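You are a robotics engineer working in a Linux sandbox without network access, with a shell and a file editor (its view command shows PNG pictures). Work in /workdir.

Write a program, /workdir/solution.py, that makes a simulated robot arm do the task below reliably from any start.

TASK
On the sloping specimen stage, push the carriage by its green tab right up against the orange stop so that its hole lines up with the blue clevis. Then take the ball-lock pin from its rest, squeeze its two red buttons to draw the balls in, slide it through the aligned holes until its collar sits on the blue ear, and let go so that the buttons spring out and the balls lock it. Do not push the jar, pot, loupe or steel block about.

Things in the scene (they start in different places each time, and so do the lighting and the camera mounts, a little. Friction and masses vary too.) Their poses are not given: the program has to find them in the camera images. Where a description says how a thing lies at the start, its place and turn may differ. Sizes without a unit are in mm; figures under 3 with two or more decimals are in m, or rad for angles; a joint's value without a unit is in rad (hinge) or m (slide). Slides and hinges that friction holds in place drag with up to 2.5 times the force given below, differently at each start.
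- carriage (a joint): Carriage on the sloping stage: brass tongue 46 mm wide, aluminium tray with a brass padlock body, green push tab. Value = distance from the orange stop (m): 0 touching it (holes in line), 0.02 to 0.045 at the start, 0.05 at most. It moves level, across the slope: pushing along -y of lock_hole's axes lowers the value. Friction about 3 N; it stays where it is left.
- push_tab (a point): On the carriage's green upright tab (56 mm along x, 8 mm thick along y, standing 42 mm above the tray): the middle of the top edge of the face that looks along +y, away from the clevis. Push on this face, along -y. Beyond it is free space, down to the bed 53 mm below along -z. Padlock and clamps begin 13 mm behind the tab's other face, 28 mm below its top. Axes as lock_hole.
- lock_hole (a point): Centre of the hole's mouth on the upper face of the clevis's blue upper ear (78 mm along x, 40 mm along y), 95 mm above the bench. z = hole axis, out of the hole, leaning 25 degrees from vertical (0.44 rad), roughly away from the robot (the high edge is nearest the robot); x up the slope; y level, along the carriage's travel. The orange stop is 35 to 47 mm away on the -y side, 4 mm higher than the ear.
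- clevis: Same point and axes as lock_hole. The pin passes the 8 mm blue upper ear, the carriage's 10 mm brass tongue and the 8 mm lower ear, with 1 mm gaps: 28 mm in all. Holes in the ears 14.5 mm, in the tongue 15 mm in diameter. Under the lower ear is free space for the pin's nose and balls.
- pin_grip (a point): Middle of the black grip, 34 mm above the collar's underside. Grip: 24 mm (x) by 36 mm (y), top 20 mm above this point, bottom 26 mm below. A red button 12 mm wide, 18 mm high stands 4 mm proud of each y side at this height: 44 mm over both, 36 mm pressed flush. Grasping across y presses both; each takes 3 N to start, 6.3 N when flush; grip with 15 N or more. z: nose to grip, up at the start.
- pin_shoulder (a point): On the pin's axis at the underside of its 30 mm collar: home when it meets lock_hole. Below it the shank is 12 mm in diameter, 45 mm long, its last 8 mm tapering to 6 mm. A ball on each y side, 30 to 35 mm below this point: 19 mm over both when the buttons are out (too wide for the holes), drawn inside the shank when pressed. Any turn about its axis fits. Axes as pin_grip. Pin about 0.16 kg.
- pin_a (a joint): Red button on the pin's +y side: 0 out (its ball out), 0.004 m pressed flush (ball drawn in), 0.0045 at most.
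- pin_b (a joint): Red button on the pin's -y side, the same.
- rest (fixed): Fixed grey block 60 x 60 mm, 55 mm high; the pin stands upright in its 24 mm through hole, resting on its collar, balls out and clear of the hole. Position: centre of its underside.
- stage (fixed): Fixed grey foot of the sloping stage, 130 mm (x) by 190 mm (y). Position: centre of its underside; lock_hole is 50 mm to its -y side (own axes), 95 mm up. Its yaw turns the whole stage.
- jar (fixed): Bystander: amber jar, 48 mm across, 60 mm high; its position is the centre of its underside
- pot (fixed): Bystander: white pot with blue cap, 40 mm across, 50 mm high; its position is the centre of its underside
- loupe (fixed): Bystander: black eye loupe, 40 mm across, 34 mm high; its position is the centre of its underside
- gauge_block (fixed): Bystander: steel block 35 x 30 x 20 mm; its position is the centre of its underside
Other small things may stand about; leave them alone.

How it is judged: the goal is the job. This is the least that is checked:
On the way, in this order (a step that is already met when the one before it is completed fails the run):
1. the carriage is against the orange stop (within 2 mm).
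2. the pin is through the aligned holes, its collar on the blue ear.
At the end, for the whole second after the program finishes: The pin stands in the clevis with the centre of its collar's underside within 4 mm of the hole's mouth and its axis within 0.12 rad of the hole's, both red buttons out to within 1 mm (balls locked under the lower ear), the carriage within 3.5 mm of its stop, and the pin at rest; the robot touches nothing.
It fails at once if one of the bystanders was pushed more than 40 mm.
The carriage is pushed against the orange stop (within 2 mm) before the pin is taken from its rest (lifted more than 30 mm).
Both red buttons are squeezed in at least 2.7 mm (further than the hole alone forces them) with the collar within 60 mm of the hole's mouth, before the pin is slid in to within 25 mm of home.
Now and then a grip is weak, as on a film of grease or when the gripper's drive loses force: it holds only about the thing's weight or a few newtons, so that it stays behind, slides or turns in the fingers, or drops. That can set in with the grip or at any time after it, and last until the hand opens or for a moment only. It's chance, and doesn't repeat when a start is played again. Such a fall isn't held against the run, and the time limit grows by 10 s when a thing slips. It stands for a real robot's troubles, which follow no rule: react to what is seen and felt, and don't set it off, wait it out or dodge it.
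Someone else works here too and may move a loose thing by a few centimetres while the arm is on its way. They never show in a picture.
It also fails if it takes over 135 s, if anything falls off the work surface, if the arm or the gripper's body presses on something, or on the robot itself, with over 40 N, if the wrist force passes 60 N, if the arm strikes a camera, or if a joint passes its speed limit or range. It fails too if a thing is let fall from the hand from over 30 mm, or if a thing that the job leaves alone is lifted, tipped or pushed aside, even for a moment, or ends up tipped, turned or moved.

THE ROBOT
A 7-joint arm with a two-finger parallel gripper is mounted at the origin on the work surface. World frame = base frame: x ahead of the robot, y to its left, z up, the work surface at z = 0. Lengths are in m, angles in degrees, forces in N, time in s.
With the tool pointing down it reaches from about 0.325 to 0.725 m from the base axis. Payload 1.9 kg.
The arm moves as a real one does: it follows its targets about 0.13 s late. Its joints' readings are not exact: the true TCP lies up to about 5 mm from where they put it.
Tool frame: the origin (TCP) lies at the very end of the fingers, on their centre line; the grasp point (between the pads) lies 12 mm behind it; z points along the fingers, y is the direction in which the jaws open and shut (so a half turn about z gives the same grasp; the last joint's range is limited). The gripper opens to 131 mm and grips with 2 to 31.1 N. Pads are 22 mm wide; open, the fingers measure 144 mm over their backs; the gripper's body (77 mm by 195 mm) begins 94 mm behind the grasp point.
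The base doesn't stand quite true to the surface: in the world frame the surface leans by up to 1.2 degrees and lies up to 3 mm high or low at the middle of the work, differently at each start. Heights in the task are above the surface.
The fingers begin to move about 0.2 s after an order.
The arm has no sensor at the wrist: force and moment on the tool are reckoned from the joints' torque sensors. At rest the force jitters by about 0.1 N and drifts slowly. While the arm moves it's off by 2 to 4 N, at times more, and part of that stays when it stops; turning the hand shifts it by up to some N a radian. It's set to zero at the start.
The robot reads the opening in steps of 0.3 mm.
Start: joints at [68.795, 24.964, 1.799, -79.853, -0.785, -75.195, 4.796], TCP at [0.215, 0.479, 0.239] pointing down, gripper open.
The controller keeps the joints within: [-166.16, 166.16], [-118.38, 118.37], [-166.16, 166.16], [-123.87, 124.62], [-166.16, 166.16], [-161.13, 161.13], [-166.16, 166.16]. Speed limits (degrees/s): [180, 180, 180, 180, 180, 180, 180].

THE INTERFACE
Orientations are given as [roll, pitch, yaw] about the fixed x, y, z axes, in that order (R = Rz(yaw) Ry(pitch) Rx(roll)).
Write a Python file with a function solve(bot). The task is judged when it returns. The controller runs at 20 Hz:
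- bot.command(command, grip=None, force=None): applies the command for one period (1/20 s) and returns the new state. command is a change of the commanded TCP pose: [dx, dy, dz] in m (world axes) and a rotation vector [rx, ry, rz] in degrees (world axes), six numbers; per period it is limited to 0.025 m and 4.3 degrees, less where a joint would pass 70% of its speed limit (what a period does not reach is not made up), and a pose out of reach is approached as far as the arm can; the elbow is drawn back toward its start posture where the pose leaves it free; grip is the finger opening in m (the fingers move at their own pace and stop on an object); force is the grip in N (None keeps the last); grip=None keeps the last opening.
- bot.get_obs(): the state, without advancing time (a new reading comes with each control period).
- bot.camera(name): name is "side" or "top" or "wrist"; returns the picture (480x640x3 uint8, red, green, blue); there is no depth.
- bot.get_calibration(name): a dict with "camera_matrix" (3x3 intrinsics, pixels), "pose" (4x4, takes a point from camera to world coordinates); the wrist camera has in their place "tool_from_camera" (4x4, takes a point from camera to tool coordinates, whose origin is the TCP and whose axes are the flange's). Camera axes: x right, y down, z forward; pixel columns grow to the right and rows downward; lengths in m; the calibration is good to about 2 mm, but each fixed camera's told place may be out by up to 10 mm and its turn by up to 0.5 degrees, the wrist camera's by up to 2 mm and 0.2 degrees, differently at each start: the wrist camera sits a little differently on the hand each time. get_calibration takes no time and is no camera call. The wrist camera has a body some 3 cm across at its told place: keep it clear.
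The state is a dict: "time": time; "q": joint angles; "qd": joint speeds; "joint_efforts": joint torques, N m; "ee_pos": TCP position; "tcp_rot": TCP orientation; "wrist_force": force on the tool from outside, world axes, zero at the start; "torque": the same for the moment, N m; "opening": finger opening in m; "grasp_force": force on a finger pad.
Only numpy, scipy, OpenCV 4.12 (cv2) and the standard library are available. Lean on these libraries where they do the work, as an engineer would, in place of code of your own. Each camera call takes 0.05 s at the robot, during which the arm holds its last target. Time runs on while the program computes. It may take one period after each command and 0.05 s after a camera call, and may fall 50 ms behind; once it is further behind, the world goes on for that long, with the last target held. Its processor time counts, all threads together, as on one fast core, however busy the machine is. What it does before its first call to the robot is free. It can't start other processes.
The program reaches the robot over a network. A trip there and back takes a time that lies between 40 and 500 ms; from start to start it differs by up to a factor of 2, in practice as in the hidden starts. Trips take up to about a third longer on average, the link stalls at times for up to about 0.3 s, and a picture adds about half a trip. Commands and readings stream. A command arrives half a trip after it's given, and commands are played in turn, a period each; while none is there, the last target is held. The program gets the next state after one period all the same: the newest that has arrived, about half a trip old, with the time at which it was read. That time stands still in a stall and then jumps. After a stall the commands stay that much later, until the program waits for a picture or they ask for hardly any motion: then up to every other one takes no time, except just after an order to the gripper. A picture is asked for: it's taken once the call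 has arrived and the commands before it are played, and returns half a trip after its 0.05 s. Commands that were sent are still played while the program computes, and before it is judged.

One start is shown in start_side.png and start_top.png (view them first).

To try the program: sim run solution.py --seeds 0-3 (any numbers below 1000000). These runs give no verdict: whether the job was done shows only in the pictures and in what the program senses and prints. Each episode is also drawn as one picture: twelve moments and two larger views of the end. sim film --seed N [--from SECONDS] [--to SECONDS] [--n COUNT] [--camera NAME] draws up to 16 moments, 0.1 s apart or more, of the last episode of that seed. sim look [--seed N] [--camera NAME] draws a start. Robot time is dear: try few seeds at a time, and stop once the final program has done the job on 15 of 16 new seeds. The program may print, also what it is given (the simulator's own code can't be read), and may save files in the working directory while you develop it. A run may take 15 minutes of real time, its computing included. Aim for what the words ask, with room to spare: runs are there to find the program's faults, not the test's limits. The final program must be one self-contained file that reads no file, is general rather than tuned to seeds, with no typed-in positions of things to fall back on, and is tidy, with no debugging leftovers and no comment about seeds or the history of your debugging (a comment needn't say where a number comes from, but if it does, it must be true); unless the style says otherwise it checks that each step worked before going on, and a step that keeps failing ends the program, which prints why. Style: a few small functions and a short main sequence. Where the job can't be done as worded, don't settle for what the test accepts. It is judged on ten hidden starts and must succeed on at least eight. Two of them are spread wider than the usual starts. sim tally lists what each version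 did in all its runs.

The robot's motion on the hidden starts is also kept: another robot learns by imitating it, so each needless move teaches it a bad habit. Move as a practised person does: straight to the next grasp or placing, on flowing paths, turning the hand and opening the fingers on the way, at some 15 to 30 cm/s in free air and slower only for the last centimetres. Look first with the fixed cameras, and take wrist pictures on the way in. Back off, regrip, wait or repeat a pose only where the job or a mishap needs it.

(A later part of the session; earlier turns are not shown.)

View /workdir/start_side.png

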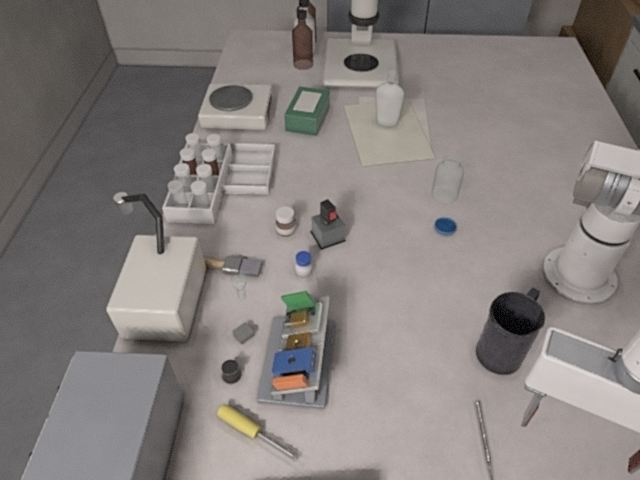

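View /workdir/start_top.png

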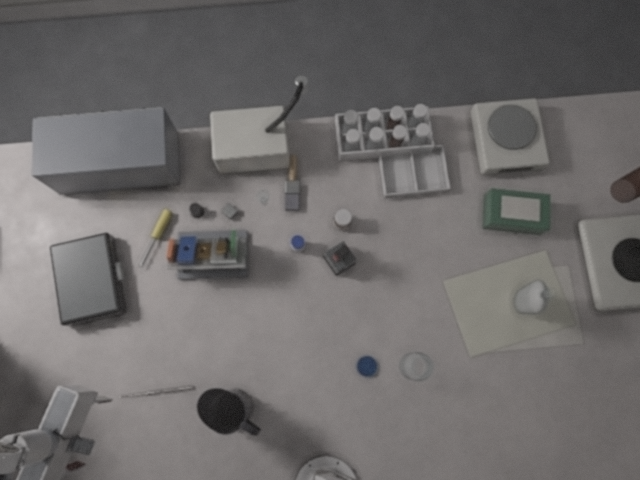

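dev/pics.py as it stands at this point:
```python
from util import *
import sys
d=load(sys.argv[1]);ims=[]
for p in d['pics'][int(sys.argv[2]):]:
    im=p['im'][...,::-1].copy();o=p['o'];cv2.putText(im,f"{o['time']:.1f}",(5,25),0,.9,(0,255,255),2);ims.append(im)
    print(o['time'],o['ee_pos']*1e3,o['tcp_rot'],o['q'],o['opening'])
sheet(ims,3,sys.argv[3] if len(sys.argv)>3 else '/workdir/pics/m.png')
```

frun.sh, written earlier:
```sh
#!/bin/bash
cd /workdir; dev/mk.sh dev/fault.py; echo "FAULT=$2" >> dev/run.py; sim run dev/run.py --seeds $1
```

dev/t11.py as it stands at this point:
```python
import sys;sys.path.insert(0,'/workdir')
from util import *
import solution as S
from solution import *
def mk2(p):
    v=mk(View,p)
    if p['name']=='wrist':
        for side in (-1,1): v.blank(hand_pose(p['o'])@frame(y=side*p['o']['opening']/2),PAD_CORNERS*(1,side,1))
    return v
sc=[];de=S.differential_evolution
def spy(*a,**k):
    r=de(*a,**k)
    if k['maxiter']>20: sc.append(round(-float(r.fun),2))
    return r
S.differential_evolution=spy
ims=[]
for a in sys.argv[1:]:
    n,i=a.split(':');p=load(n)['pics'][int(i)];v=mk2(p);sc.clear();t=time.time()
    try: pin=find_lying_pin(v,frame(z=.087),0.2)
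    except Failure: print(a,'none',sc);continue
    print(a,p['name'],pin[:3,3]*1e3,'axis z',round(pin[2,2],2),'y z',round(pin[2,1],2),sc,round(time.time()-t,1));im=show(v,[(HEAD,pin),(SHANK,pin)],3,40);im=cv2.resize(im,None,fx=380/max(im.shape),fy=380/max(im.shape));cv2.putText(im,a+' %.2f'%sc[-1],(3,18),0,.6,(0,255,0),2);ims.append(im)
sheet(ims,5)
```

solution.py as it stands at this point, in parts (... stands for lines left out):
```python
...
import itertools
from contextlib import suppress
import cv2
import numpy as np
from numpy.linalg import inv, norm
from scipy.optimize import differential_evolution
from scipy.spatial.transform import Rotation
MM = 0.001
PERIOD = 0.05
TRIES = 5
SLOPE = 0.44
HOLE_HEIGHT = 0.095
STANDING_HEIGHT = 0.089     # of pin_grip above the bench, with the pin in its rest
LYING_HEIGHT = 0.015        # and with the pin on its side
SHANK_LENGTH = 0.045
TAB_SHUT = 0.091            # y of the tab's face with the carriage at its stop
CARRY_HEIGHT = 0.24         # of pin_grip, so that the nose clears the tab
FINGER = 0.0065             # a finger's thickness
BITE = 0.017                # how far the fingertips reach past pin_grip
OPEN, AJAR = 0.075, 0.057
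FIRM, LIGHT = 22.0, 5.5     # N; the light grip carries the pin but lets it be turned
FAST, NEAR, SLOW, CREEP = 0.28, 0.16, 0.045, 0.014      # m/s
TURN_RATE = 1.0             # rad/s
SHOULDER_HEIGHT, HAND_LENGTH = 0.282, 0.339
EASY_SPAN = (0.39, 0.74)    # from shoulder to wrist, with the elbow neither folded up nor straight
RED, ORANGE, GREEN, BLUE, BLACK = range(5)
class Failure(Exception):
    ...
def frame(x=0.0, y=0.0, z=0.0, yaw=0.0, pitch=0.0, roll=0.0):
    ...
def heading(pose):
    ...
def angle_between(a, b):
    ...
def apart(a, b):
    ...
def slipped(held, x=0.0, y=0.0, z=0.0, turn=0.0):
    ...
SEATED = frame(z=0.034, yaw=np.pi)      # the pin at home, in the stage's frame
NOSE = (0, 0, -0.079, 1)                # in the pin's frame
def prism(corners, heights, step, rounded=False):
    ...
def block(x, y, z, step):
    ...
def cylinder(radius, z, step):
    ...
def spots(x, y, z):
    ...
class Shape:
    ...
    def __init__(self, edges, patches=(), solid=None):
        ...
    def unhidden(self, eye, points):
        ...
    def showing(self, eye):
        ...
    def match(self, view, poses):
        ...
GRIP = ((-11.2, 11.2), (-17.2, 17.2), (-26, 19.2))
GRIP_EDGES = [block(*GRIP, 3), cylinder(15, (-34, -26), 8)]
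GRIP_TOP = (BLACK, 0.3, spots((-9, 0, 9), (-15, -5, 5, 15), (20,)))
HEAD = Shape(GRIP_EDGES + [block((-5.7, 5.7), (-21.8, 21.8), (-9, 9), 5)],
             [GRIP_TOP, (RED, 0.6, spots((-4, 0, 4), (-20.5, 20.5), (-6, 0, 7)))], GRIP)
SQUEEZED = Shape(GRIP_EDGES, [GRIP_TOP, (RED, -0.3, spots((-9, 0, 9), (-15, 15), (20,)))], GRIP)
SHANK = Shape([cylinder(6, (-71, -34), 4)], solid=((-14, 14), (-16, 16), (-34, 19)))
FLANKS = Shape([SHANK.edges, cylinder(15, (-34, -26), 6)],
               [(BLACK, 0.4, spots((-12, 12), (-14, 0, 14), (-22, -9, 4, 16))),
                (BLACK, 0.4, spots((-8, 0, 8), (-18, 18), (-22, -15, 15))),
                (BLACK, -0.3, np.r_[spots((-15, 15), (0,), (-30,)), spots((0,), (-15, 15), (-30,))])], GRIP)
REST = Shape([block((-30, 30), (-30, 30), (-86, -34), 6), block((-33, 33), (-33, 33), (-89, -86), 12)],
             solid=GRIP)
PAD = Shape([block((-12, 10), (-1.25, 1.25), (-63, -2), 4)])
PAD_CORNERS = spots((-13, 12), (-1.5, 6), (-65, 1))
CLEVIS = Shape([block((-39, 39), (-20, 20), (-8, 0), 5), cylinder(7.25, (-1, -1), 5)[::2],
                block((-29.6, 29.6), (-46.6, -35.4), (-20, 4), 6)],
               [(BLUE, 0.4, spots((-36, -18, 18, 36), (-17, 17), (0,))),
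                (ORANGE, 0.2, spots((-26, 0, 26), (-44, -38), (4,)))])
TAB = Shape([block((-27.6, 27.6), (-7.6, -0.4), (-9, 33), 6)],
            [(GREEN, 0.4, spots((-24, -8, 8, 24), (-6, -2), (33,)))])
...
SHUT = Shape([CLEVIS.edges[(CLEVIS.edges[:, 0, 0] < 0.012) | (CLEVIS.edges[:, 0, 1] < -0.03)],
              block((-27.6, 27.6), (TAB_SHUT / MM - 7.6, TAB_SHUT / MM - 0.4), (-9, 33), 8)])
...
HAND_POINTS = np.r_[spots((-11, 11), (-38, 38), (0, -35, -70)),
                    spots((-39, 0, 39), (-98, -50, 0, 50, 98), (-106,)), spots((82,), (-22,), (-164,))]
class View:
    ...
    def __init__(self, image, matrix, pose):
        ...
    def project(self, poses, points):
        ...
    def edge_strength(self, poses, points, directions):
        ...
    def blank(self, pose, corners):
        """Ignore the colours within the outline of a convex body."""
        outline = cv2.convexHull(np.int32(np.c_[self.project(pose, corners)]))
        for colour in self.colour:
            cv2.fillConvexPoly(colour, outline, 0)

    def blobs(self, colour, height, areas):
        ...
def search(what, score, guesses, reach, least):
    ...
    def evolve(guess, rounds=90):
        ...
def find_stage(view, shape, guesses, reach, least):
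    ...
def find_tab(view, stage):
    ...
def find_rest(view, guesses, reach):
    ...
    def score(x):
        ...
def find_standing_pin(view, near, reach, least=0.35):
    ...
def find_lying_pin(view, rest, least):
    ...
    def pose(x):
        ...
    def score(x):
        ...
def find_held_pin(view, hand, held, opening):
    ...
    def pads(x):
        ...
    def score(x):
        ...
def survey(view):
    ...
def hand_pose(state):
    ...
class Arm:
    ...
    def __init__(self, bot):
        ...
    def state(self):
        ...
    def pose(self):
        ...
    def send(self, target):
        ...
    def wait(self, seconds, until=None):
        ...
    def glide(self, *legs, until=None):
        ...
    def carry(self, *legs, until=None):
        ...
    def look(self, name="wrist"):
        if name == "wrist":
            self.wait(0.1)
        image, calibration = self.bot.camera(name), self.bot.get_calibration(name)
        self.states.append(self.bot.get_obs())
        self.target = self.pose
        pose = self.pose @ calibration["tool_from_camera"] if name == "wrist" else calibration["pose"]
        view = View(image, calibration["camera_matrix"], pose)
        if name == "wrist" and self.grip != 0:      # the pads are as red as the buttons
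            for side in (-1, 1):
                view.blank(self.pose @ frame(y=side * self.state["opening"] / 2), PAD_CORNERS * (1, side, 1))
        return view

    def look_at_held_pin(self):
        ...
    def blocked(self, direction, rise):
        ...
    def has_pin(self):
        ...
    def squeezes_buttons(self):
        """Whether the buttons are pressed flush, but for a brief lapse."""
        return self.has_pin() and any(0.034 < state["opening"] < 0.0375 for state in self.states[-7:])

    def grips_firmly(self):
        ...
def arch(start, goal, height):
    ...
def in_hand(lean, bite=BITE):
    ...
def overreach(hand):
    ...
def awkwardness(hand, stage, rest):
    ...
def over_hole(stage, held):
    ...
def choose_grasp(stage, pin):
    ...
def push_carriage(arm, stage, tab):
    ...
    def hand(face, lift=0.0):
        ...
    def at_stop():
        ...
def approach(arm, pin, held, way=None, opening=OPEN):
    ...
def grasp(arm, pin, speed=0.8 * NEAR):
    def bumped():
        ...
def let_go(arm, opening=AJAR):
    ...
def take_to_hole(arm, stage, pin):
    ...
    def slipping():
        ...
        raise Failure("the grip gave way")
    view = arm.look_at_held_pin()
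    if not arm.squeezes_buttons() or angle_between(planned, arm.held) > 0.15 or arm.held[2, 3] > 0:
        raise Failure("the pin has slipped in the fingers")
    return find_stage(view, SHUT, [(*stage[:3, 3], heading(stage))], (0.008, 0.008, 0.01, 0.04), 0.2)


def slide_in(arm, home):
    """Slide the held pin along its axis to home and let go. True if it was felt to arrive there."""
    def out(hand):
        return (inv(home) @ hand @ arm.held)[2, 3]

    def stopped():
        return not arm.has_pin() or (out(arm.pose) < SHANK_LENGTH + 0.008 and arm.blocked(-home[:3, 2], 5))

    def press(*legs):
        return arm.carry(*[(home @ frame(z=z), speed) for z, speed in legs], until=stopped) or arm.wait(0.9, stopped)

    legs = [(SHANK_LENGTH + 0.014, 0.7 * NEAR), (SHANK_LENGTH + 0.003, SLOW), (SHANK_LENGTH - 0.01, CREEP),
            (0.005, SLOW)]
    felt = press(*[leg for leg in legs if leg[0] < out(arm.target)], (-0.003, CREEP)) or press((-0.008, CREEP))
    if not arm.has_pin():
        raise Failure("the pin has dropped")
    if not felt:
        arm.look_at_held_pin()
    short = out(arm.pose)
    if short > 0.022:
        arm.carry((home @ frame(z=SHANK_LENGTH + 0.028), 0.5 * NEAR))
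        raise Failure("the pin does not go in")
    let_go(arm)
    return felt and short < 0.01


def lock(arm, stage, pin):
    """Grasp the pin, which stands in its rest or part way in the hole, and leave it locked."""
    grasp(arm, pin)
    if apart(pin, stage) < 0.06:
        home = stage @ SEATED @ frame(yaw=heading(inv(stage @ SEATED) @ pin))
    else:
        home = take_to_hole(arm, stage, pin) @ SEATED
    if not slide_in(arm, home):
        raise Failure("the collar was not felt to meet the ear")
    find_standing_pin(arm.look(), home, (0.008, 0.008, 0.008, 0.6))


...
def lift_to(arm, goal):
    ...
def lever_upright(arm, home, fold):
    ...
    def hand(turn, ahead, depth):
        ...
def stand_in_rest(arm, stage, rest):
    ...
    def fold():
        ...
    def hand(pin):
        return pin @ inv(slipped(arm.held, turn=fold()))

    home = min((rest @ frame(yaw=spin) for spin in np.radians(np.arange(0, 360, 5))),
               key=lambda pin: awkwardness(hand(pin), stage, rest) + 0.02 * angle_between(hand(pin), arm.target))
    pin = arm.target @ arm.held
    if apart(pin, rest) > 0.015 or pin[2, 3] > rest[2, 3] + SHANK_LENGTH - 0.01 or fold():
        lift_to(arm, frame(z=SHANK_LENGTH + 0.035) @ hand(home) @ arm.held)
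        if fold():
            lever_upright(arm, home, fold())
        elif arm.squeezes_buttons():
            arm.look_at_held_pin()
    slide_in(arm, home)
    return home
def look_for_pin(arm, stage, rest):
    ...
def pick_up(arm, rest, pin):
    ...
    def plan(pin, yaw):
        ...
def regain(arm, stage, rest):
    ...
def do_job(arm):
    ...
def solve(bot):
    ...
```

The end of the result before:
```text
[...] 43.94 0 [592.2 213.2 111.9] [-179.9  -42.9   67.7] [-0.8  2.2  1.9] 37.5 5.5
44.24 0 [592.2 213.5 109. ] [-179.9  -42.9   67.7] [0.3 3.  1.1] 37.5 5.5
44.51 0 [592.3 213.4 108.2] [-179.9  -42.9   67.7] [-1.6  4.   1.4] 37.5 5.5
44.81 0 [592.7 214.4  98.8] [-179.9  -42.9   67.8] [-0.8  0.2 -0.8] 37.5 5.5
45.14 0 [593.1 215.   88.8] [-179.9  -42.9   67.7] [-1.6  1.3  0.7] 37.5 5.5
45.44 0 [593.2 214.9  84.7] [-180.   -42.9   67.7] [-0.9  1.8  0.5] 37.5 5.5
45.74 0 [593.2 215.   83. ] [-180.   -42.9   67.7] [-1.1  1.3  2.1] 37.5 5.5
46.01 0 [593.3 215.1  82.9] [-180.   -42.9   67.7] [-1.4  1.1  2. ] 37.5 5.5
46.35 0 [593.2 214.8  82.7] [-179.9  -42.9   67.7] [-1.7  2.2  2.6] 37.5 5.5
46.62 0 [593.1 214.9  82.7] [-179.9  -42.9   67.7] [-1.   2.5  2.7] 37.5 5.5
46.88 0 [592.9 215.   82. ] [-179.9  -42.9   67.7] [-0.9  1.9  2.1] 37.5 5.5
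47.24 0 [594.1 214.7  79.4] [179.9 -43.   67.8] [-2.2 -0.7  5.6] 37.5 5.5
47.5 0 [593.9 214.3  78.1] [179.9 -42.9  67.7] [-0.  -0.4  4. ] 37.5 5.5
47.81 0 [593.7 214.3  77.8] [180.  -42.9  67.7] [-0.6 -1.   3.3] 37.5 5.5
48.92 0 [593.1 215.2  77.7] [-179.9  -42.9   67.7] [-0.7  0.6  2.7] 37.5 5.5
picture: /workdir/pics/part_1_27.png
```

```bash
cd /workdir; sim film --seed 27 --from 35.5 --to 45 --n 12 --camera wrist
```

View /workdir/pics/part_2_27.png

```text
picture: /workdir/pics/part_2_27.png
```

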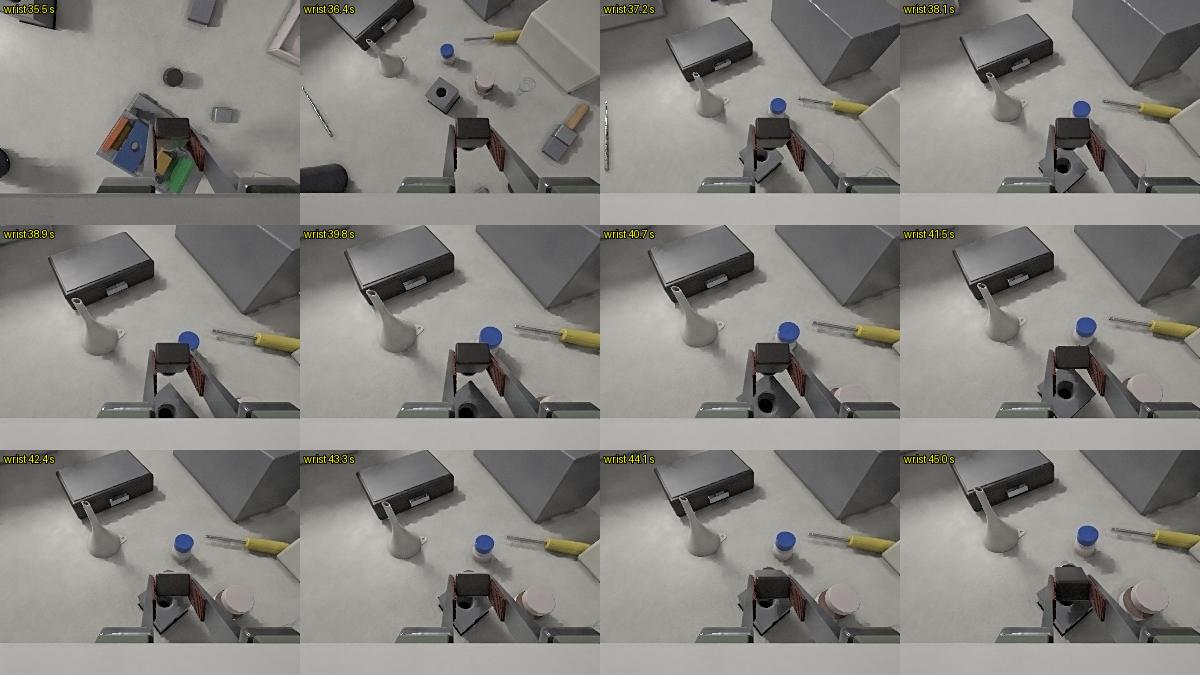

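```bash
cd /workdir && python3 - <<'E'
s=open('/workdir/solution.py').read()
s=s.replace('''        """Ignore the colours within the outline of a convex body."""
        outline = cv2.convexHull(np.int32(np.c_[self.project(pose, corners)]))
        for colour in self.colour:
            cv2.fillConvexPoly(colour, outline, 0)
''','''        """Ignore red within and around the outline of a convex body."""
        outline = cv2.convexHull(np.int32(np.c_[self.project(pose, corners)]))
        cv2.fillConvexPoly(self.colour[RED], outline, 0)
        cv2.polylines(self.colour[RED], [outline], True, 0, thickness=13)
''')
s=s.replace('''        if name == "wrist" and self.grip != 0:      # the pads are as red as the buttons
            for side in (-1, 1):
                view.blank(self.pose @ frame(y=side * self.state["opening"] / 2), PAD_CORNERS * (1, side, 1))
''','''        if self.grip:       # the open hand's pads are as red as the buttons
            for side in (-1, 1):
                view.blank(self.pose @ frame(y=side * self.state["opening"] / 2), PAD_CORNERS)
''')
s=s.replace("PAD_CORNERS = spots((-13, 12), (-1.5, 6), (-65, 1))","PAD_CORNERS = spots((-12, 10), (-1, 1), (-63, -2))")
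s=s.replace('''        """Whether the buttons are pressed flush, but for a brief lapse."""
        return self.has_pin() and any(0.034 < state["opening"] < 0.0375 for state''','''        """Whether the buttons are in far enough for the balls to pass the holes, but for a brief lapse."""
        return self.has_pin() and any(0.034 < state["opening"] < 0.0393 for state''')
s=s.replace('''def slide_in(arm, home):
    """Slide the held pin along its axis to home and let go. True if it was felt to arrive there."""''','''def slide_in(arm, home, holds):
    """Slide the pin along its axis to home while holds(), and let go. True if it was felt to arrive there."""''')
s=s.replace("return not arm.has_pin() or (out(arm.pose) <","return not holds() or (out(arm.pose) <")
s=s.replace("    if short > 0.022:\n","    if short > (0.022 if holds() else 0.008):\n")
s=s.replace("if not slide_in(arm, home):","if not slide_in(arm, home, arm.squeezes_buttons):")
s=s.replace('''        if fold():
            lever_upright(arm, home, fold())
        elif arm.squeezes_buttons():
            arm.look_at_held_pin()
    slide_in(arm, home)
''','''        if arm.state["opening"] > 0.03:     # held across x, it shows too little to correct its pose
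            arm.look_at_held_pin()
    if fold():
        lever_upright(arm, home, fold())
    slide_in(arm, home, arm.has_pin)
''')
open('/workdir/solution.py','w').write(s)
E
cd dev; sed -i 's/PAD_CORNERS\*(1,side,1)/PAD_CORNERS/; s/    if p\[.name.\]==.wrist.:/    if 1:/' t11.py; python3 t11.py r29:5 r23:4 r20:6 r23:5 r30:5
cat > t13.py <<'E'
exec(open('t11.py').read().split('ims=[]')[0])
ims=[]
for a,lean,bite in (('r24:8',np.pi/2,.011),('r30:8',np.pi/2,.011),('r30:9',np.pi/2,.011),('r30:10',np.pi/2,.011),('r30:6',.3,.011),('r30:8',1.1,.011)):
    n,i=a.split(':');p=load(n)['pics'][int(i)];v=mk(View,p);H=hand_pose(p['o']);sc.clear()
    h=find_held_pin(v,H,in_hand(lean,bite),p['o']['opening'])
    print(a,h[:3,3]*1e3,np.degrees(np.arctan2(h[0,2],-h[2,2])),np.degrees(np.arctan2(in_hand(lean)[0,2],-in_hand(lean)[2,2])),sc);ims.append(show(v,[(SQUEEZED,H@h),(SHANK,H@h)],2))
sheet(ims,6)
E
python3 t13.py
```

```text
r29:5 side [721.3 270.6  13.4] axis z -0.16 y z 0.11 [0.65, 0.75] 1.4
r23:4 side [548.3 100.5  13.7] axis z -0.01 y z 1.0 [0.72, 0.72] 0.9
r20:6 side [696.7  52.9  13.4] axis z -0.09 y z 0.19 [0.7, 0.73] 1.0
r23:5 wrist [548.1  96.2  20.1] axis z 0.17 y z -0.98 [0.75, 0.87] 1.8
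r30:5 wrist [ 526.7 -111.1   14.7] axis z 0.02 y z -0.23 [1.0, 1.09] 1.7
r24:8 [-10.4  -0.4  16.2] 89.50908790953602 89.99999999999999 [0.5, 0.41]
r30:8 [-7.6  1.3  7.1] 62.857139769175795 89.99999999999999 [0.55, 0.4]
r30:9 [-6.9  1.   5.3] 62.0468463918441 89.99999999999999 [0.64, 0.39]
r30:10 [-6.7  1.   5.2] 62.368217918753636 89.99999999999999 [0.68, 0.41]
r30:6 [  4.3   1.2 -13. ] -16.979160532300696 17.1887338539247 [0.46, 0.5]
r30:8 [-7.7  1.3  7.1] 62.85086252227014 63.025357464390574 [0.55, 0.45]
```

```bash
cd /workdir && dev/frun.sh 28 "('weak',72,2)"; dev/frun.sh 29 "('drop',26)"
```

```text
seed 28: ran (38.32 s, 1.51 s of it while the program computed)
  peaks (forces smoothed over 0.04 s; joint_speed as a share of its limit): {'wrist_N': 20.82, 'joint_speed': 0.44}
  printed:
    log r31
    Try 1: the pin does not go in.
    The pin is locked.
seed 28 drawn, picture: /workdir/pics/film_37_28.png
1 run
seed 29: ran (88.95 s, 8.22 s of it while the program computed)
  peaks (forces smoothed over 0.04 s; joint_speed as a share of its limit): {'wrist_N': 37.04, 'joint_speed': 0.7}
  printed:
    log r32
    Try 1: the grip gave way.
    Try 2: the grip gave way.
    Try 3: the pin has slipped in the fingers.
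    Try 4: cannot see the pin.
    Try 5: something is in the way of the fingers.
    Stopped: the pin is not locked after 5 tries.
seed 29 drawn, picture: /workdir/pics/film_38_29.png
1 run
```

```bash
cd /workdir/dev; python3 pics.py r32 3; python3 pics.py r31 3 /workdir/pics/m2.png
```

View /workdir/pics/m.png

View /workdir/pics/m2.png

```text
15.85 [506.  -16.2 220.6] [-180.     0.    -1.8] [  2.4  23.6   0.1 -85.1   0.  -71.3   4.2] 0.075076
19.5417 [539.5 -52.7  98.4] [180.    0.1 -14.9] [ -0.7  35.6  -1.3 -87.5   0.9 -57.   12.7] 0.056992
31.425 [ 509.  -180.   166.7] [-179.7  -42.3   21.3] [ -43.9   20.5    5.8 -110.5   57.4  -41.3 -102.5] 0.036168
42.35 [ 507.7 -178.7   90.3] [-179.9  -43.    21.9] [ -45.7   30.     6.  -113.3   70.   -37.  -121.5] 0.037812
45.9333 [ 502.1 -183.4  168. ] [180.  -0.  22.] [-14.1  30.4  -2.8 -83.8   1.6 -65.8 -39.2] 0.075076
52.9667 [ 502.1 -183.6   68.6] [-180.     0.1    7. ] [-15.8  36.8  -0.3 -91.    0.2 -52.3 -23.1] 0.035894
55.6083 [ 502.3 -183.3  167.5] [-180.   -0.    7.] [-16.3  29.7   0.6 -84.7  -0.3 -65.6 -22.7] 0.075076
60.6417 [513.6 204.4 180.1] [180.   25.1  -9.3] [  12.9   48.4   13.6  -51.4    3.4 -102.3   33.3] 0.038086
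64.3667 [ 511.4 -184.6  184.6] [-180.     1.1   -8. ] [-16.4  30.6   1.1 -80.1  -0.8 -70.4  -7.2] 0.038086
71.0083 [ 520.5 -186.2   94.1] [180.   16.9  -8. ] [-17.9  48.2   6.6 -65.9  -6.3 -83.1  -3. ] 0.038086
74.0083 [ 502.4 -183.6  168.3] [180.   -0.1  -8. ] [-17.3  29.3   2.1 -85.   -1.1 -65.6  -7.1] 0.075076
75.175 [ 501.9 -183.4  167.4] [-180.    0.   -8.] [-17.2  29.4   1.9 -85.1  -1.  -65.6  -7.1] 0.075076
78.5083 [ 524.1 -184.3  136.6] [180.   -0.1   0.4] [-17.8  33.3   3.8 -83.8  -2.3 -62.9 -14. ] 0.056992
14.25 [472.8 274.3 183.1] [179.9  25.3 -18.2] [ 19.8  44.7   8.5 -57.8  11.6 -96.   44.4] 0.035894
20.1167 [ 583.7 -116.   163.9] [-180.    -0.1  -19.1] [ -9.6  36.9   3.5 -72.6  -2.2 -70.5  13. ] 0.04384
26.2667 [ 587.3 -116.6  167.8] [180.    0.  -19.1] [ -9.9  37.2   4.  -71.4  -2.6 -71.5  13.3] 0.075076
31.4583 [473.7 275.5 182.9] [180.   25.2 -18.1] [ 16.   43.5  16.2 -59.8   7.3 -95.1  47.3] 0.035894
36.7333 [480.  273.2 173.9] [-180.    24.8  -18.8] [ 15.8  44.2  15.9 -59.8   7.2 -94.1  47.2] 0.056992
```

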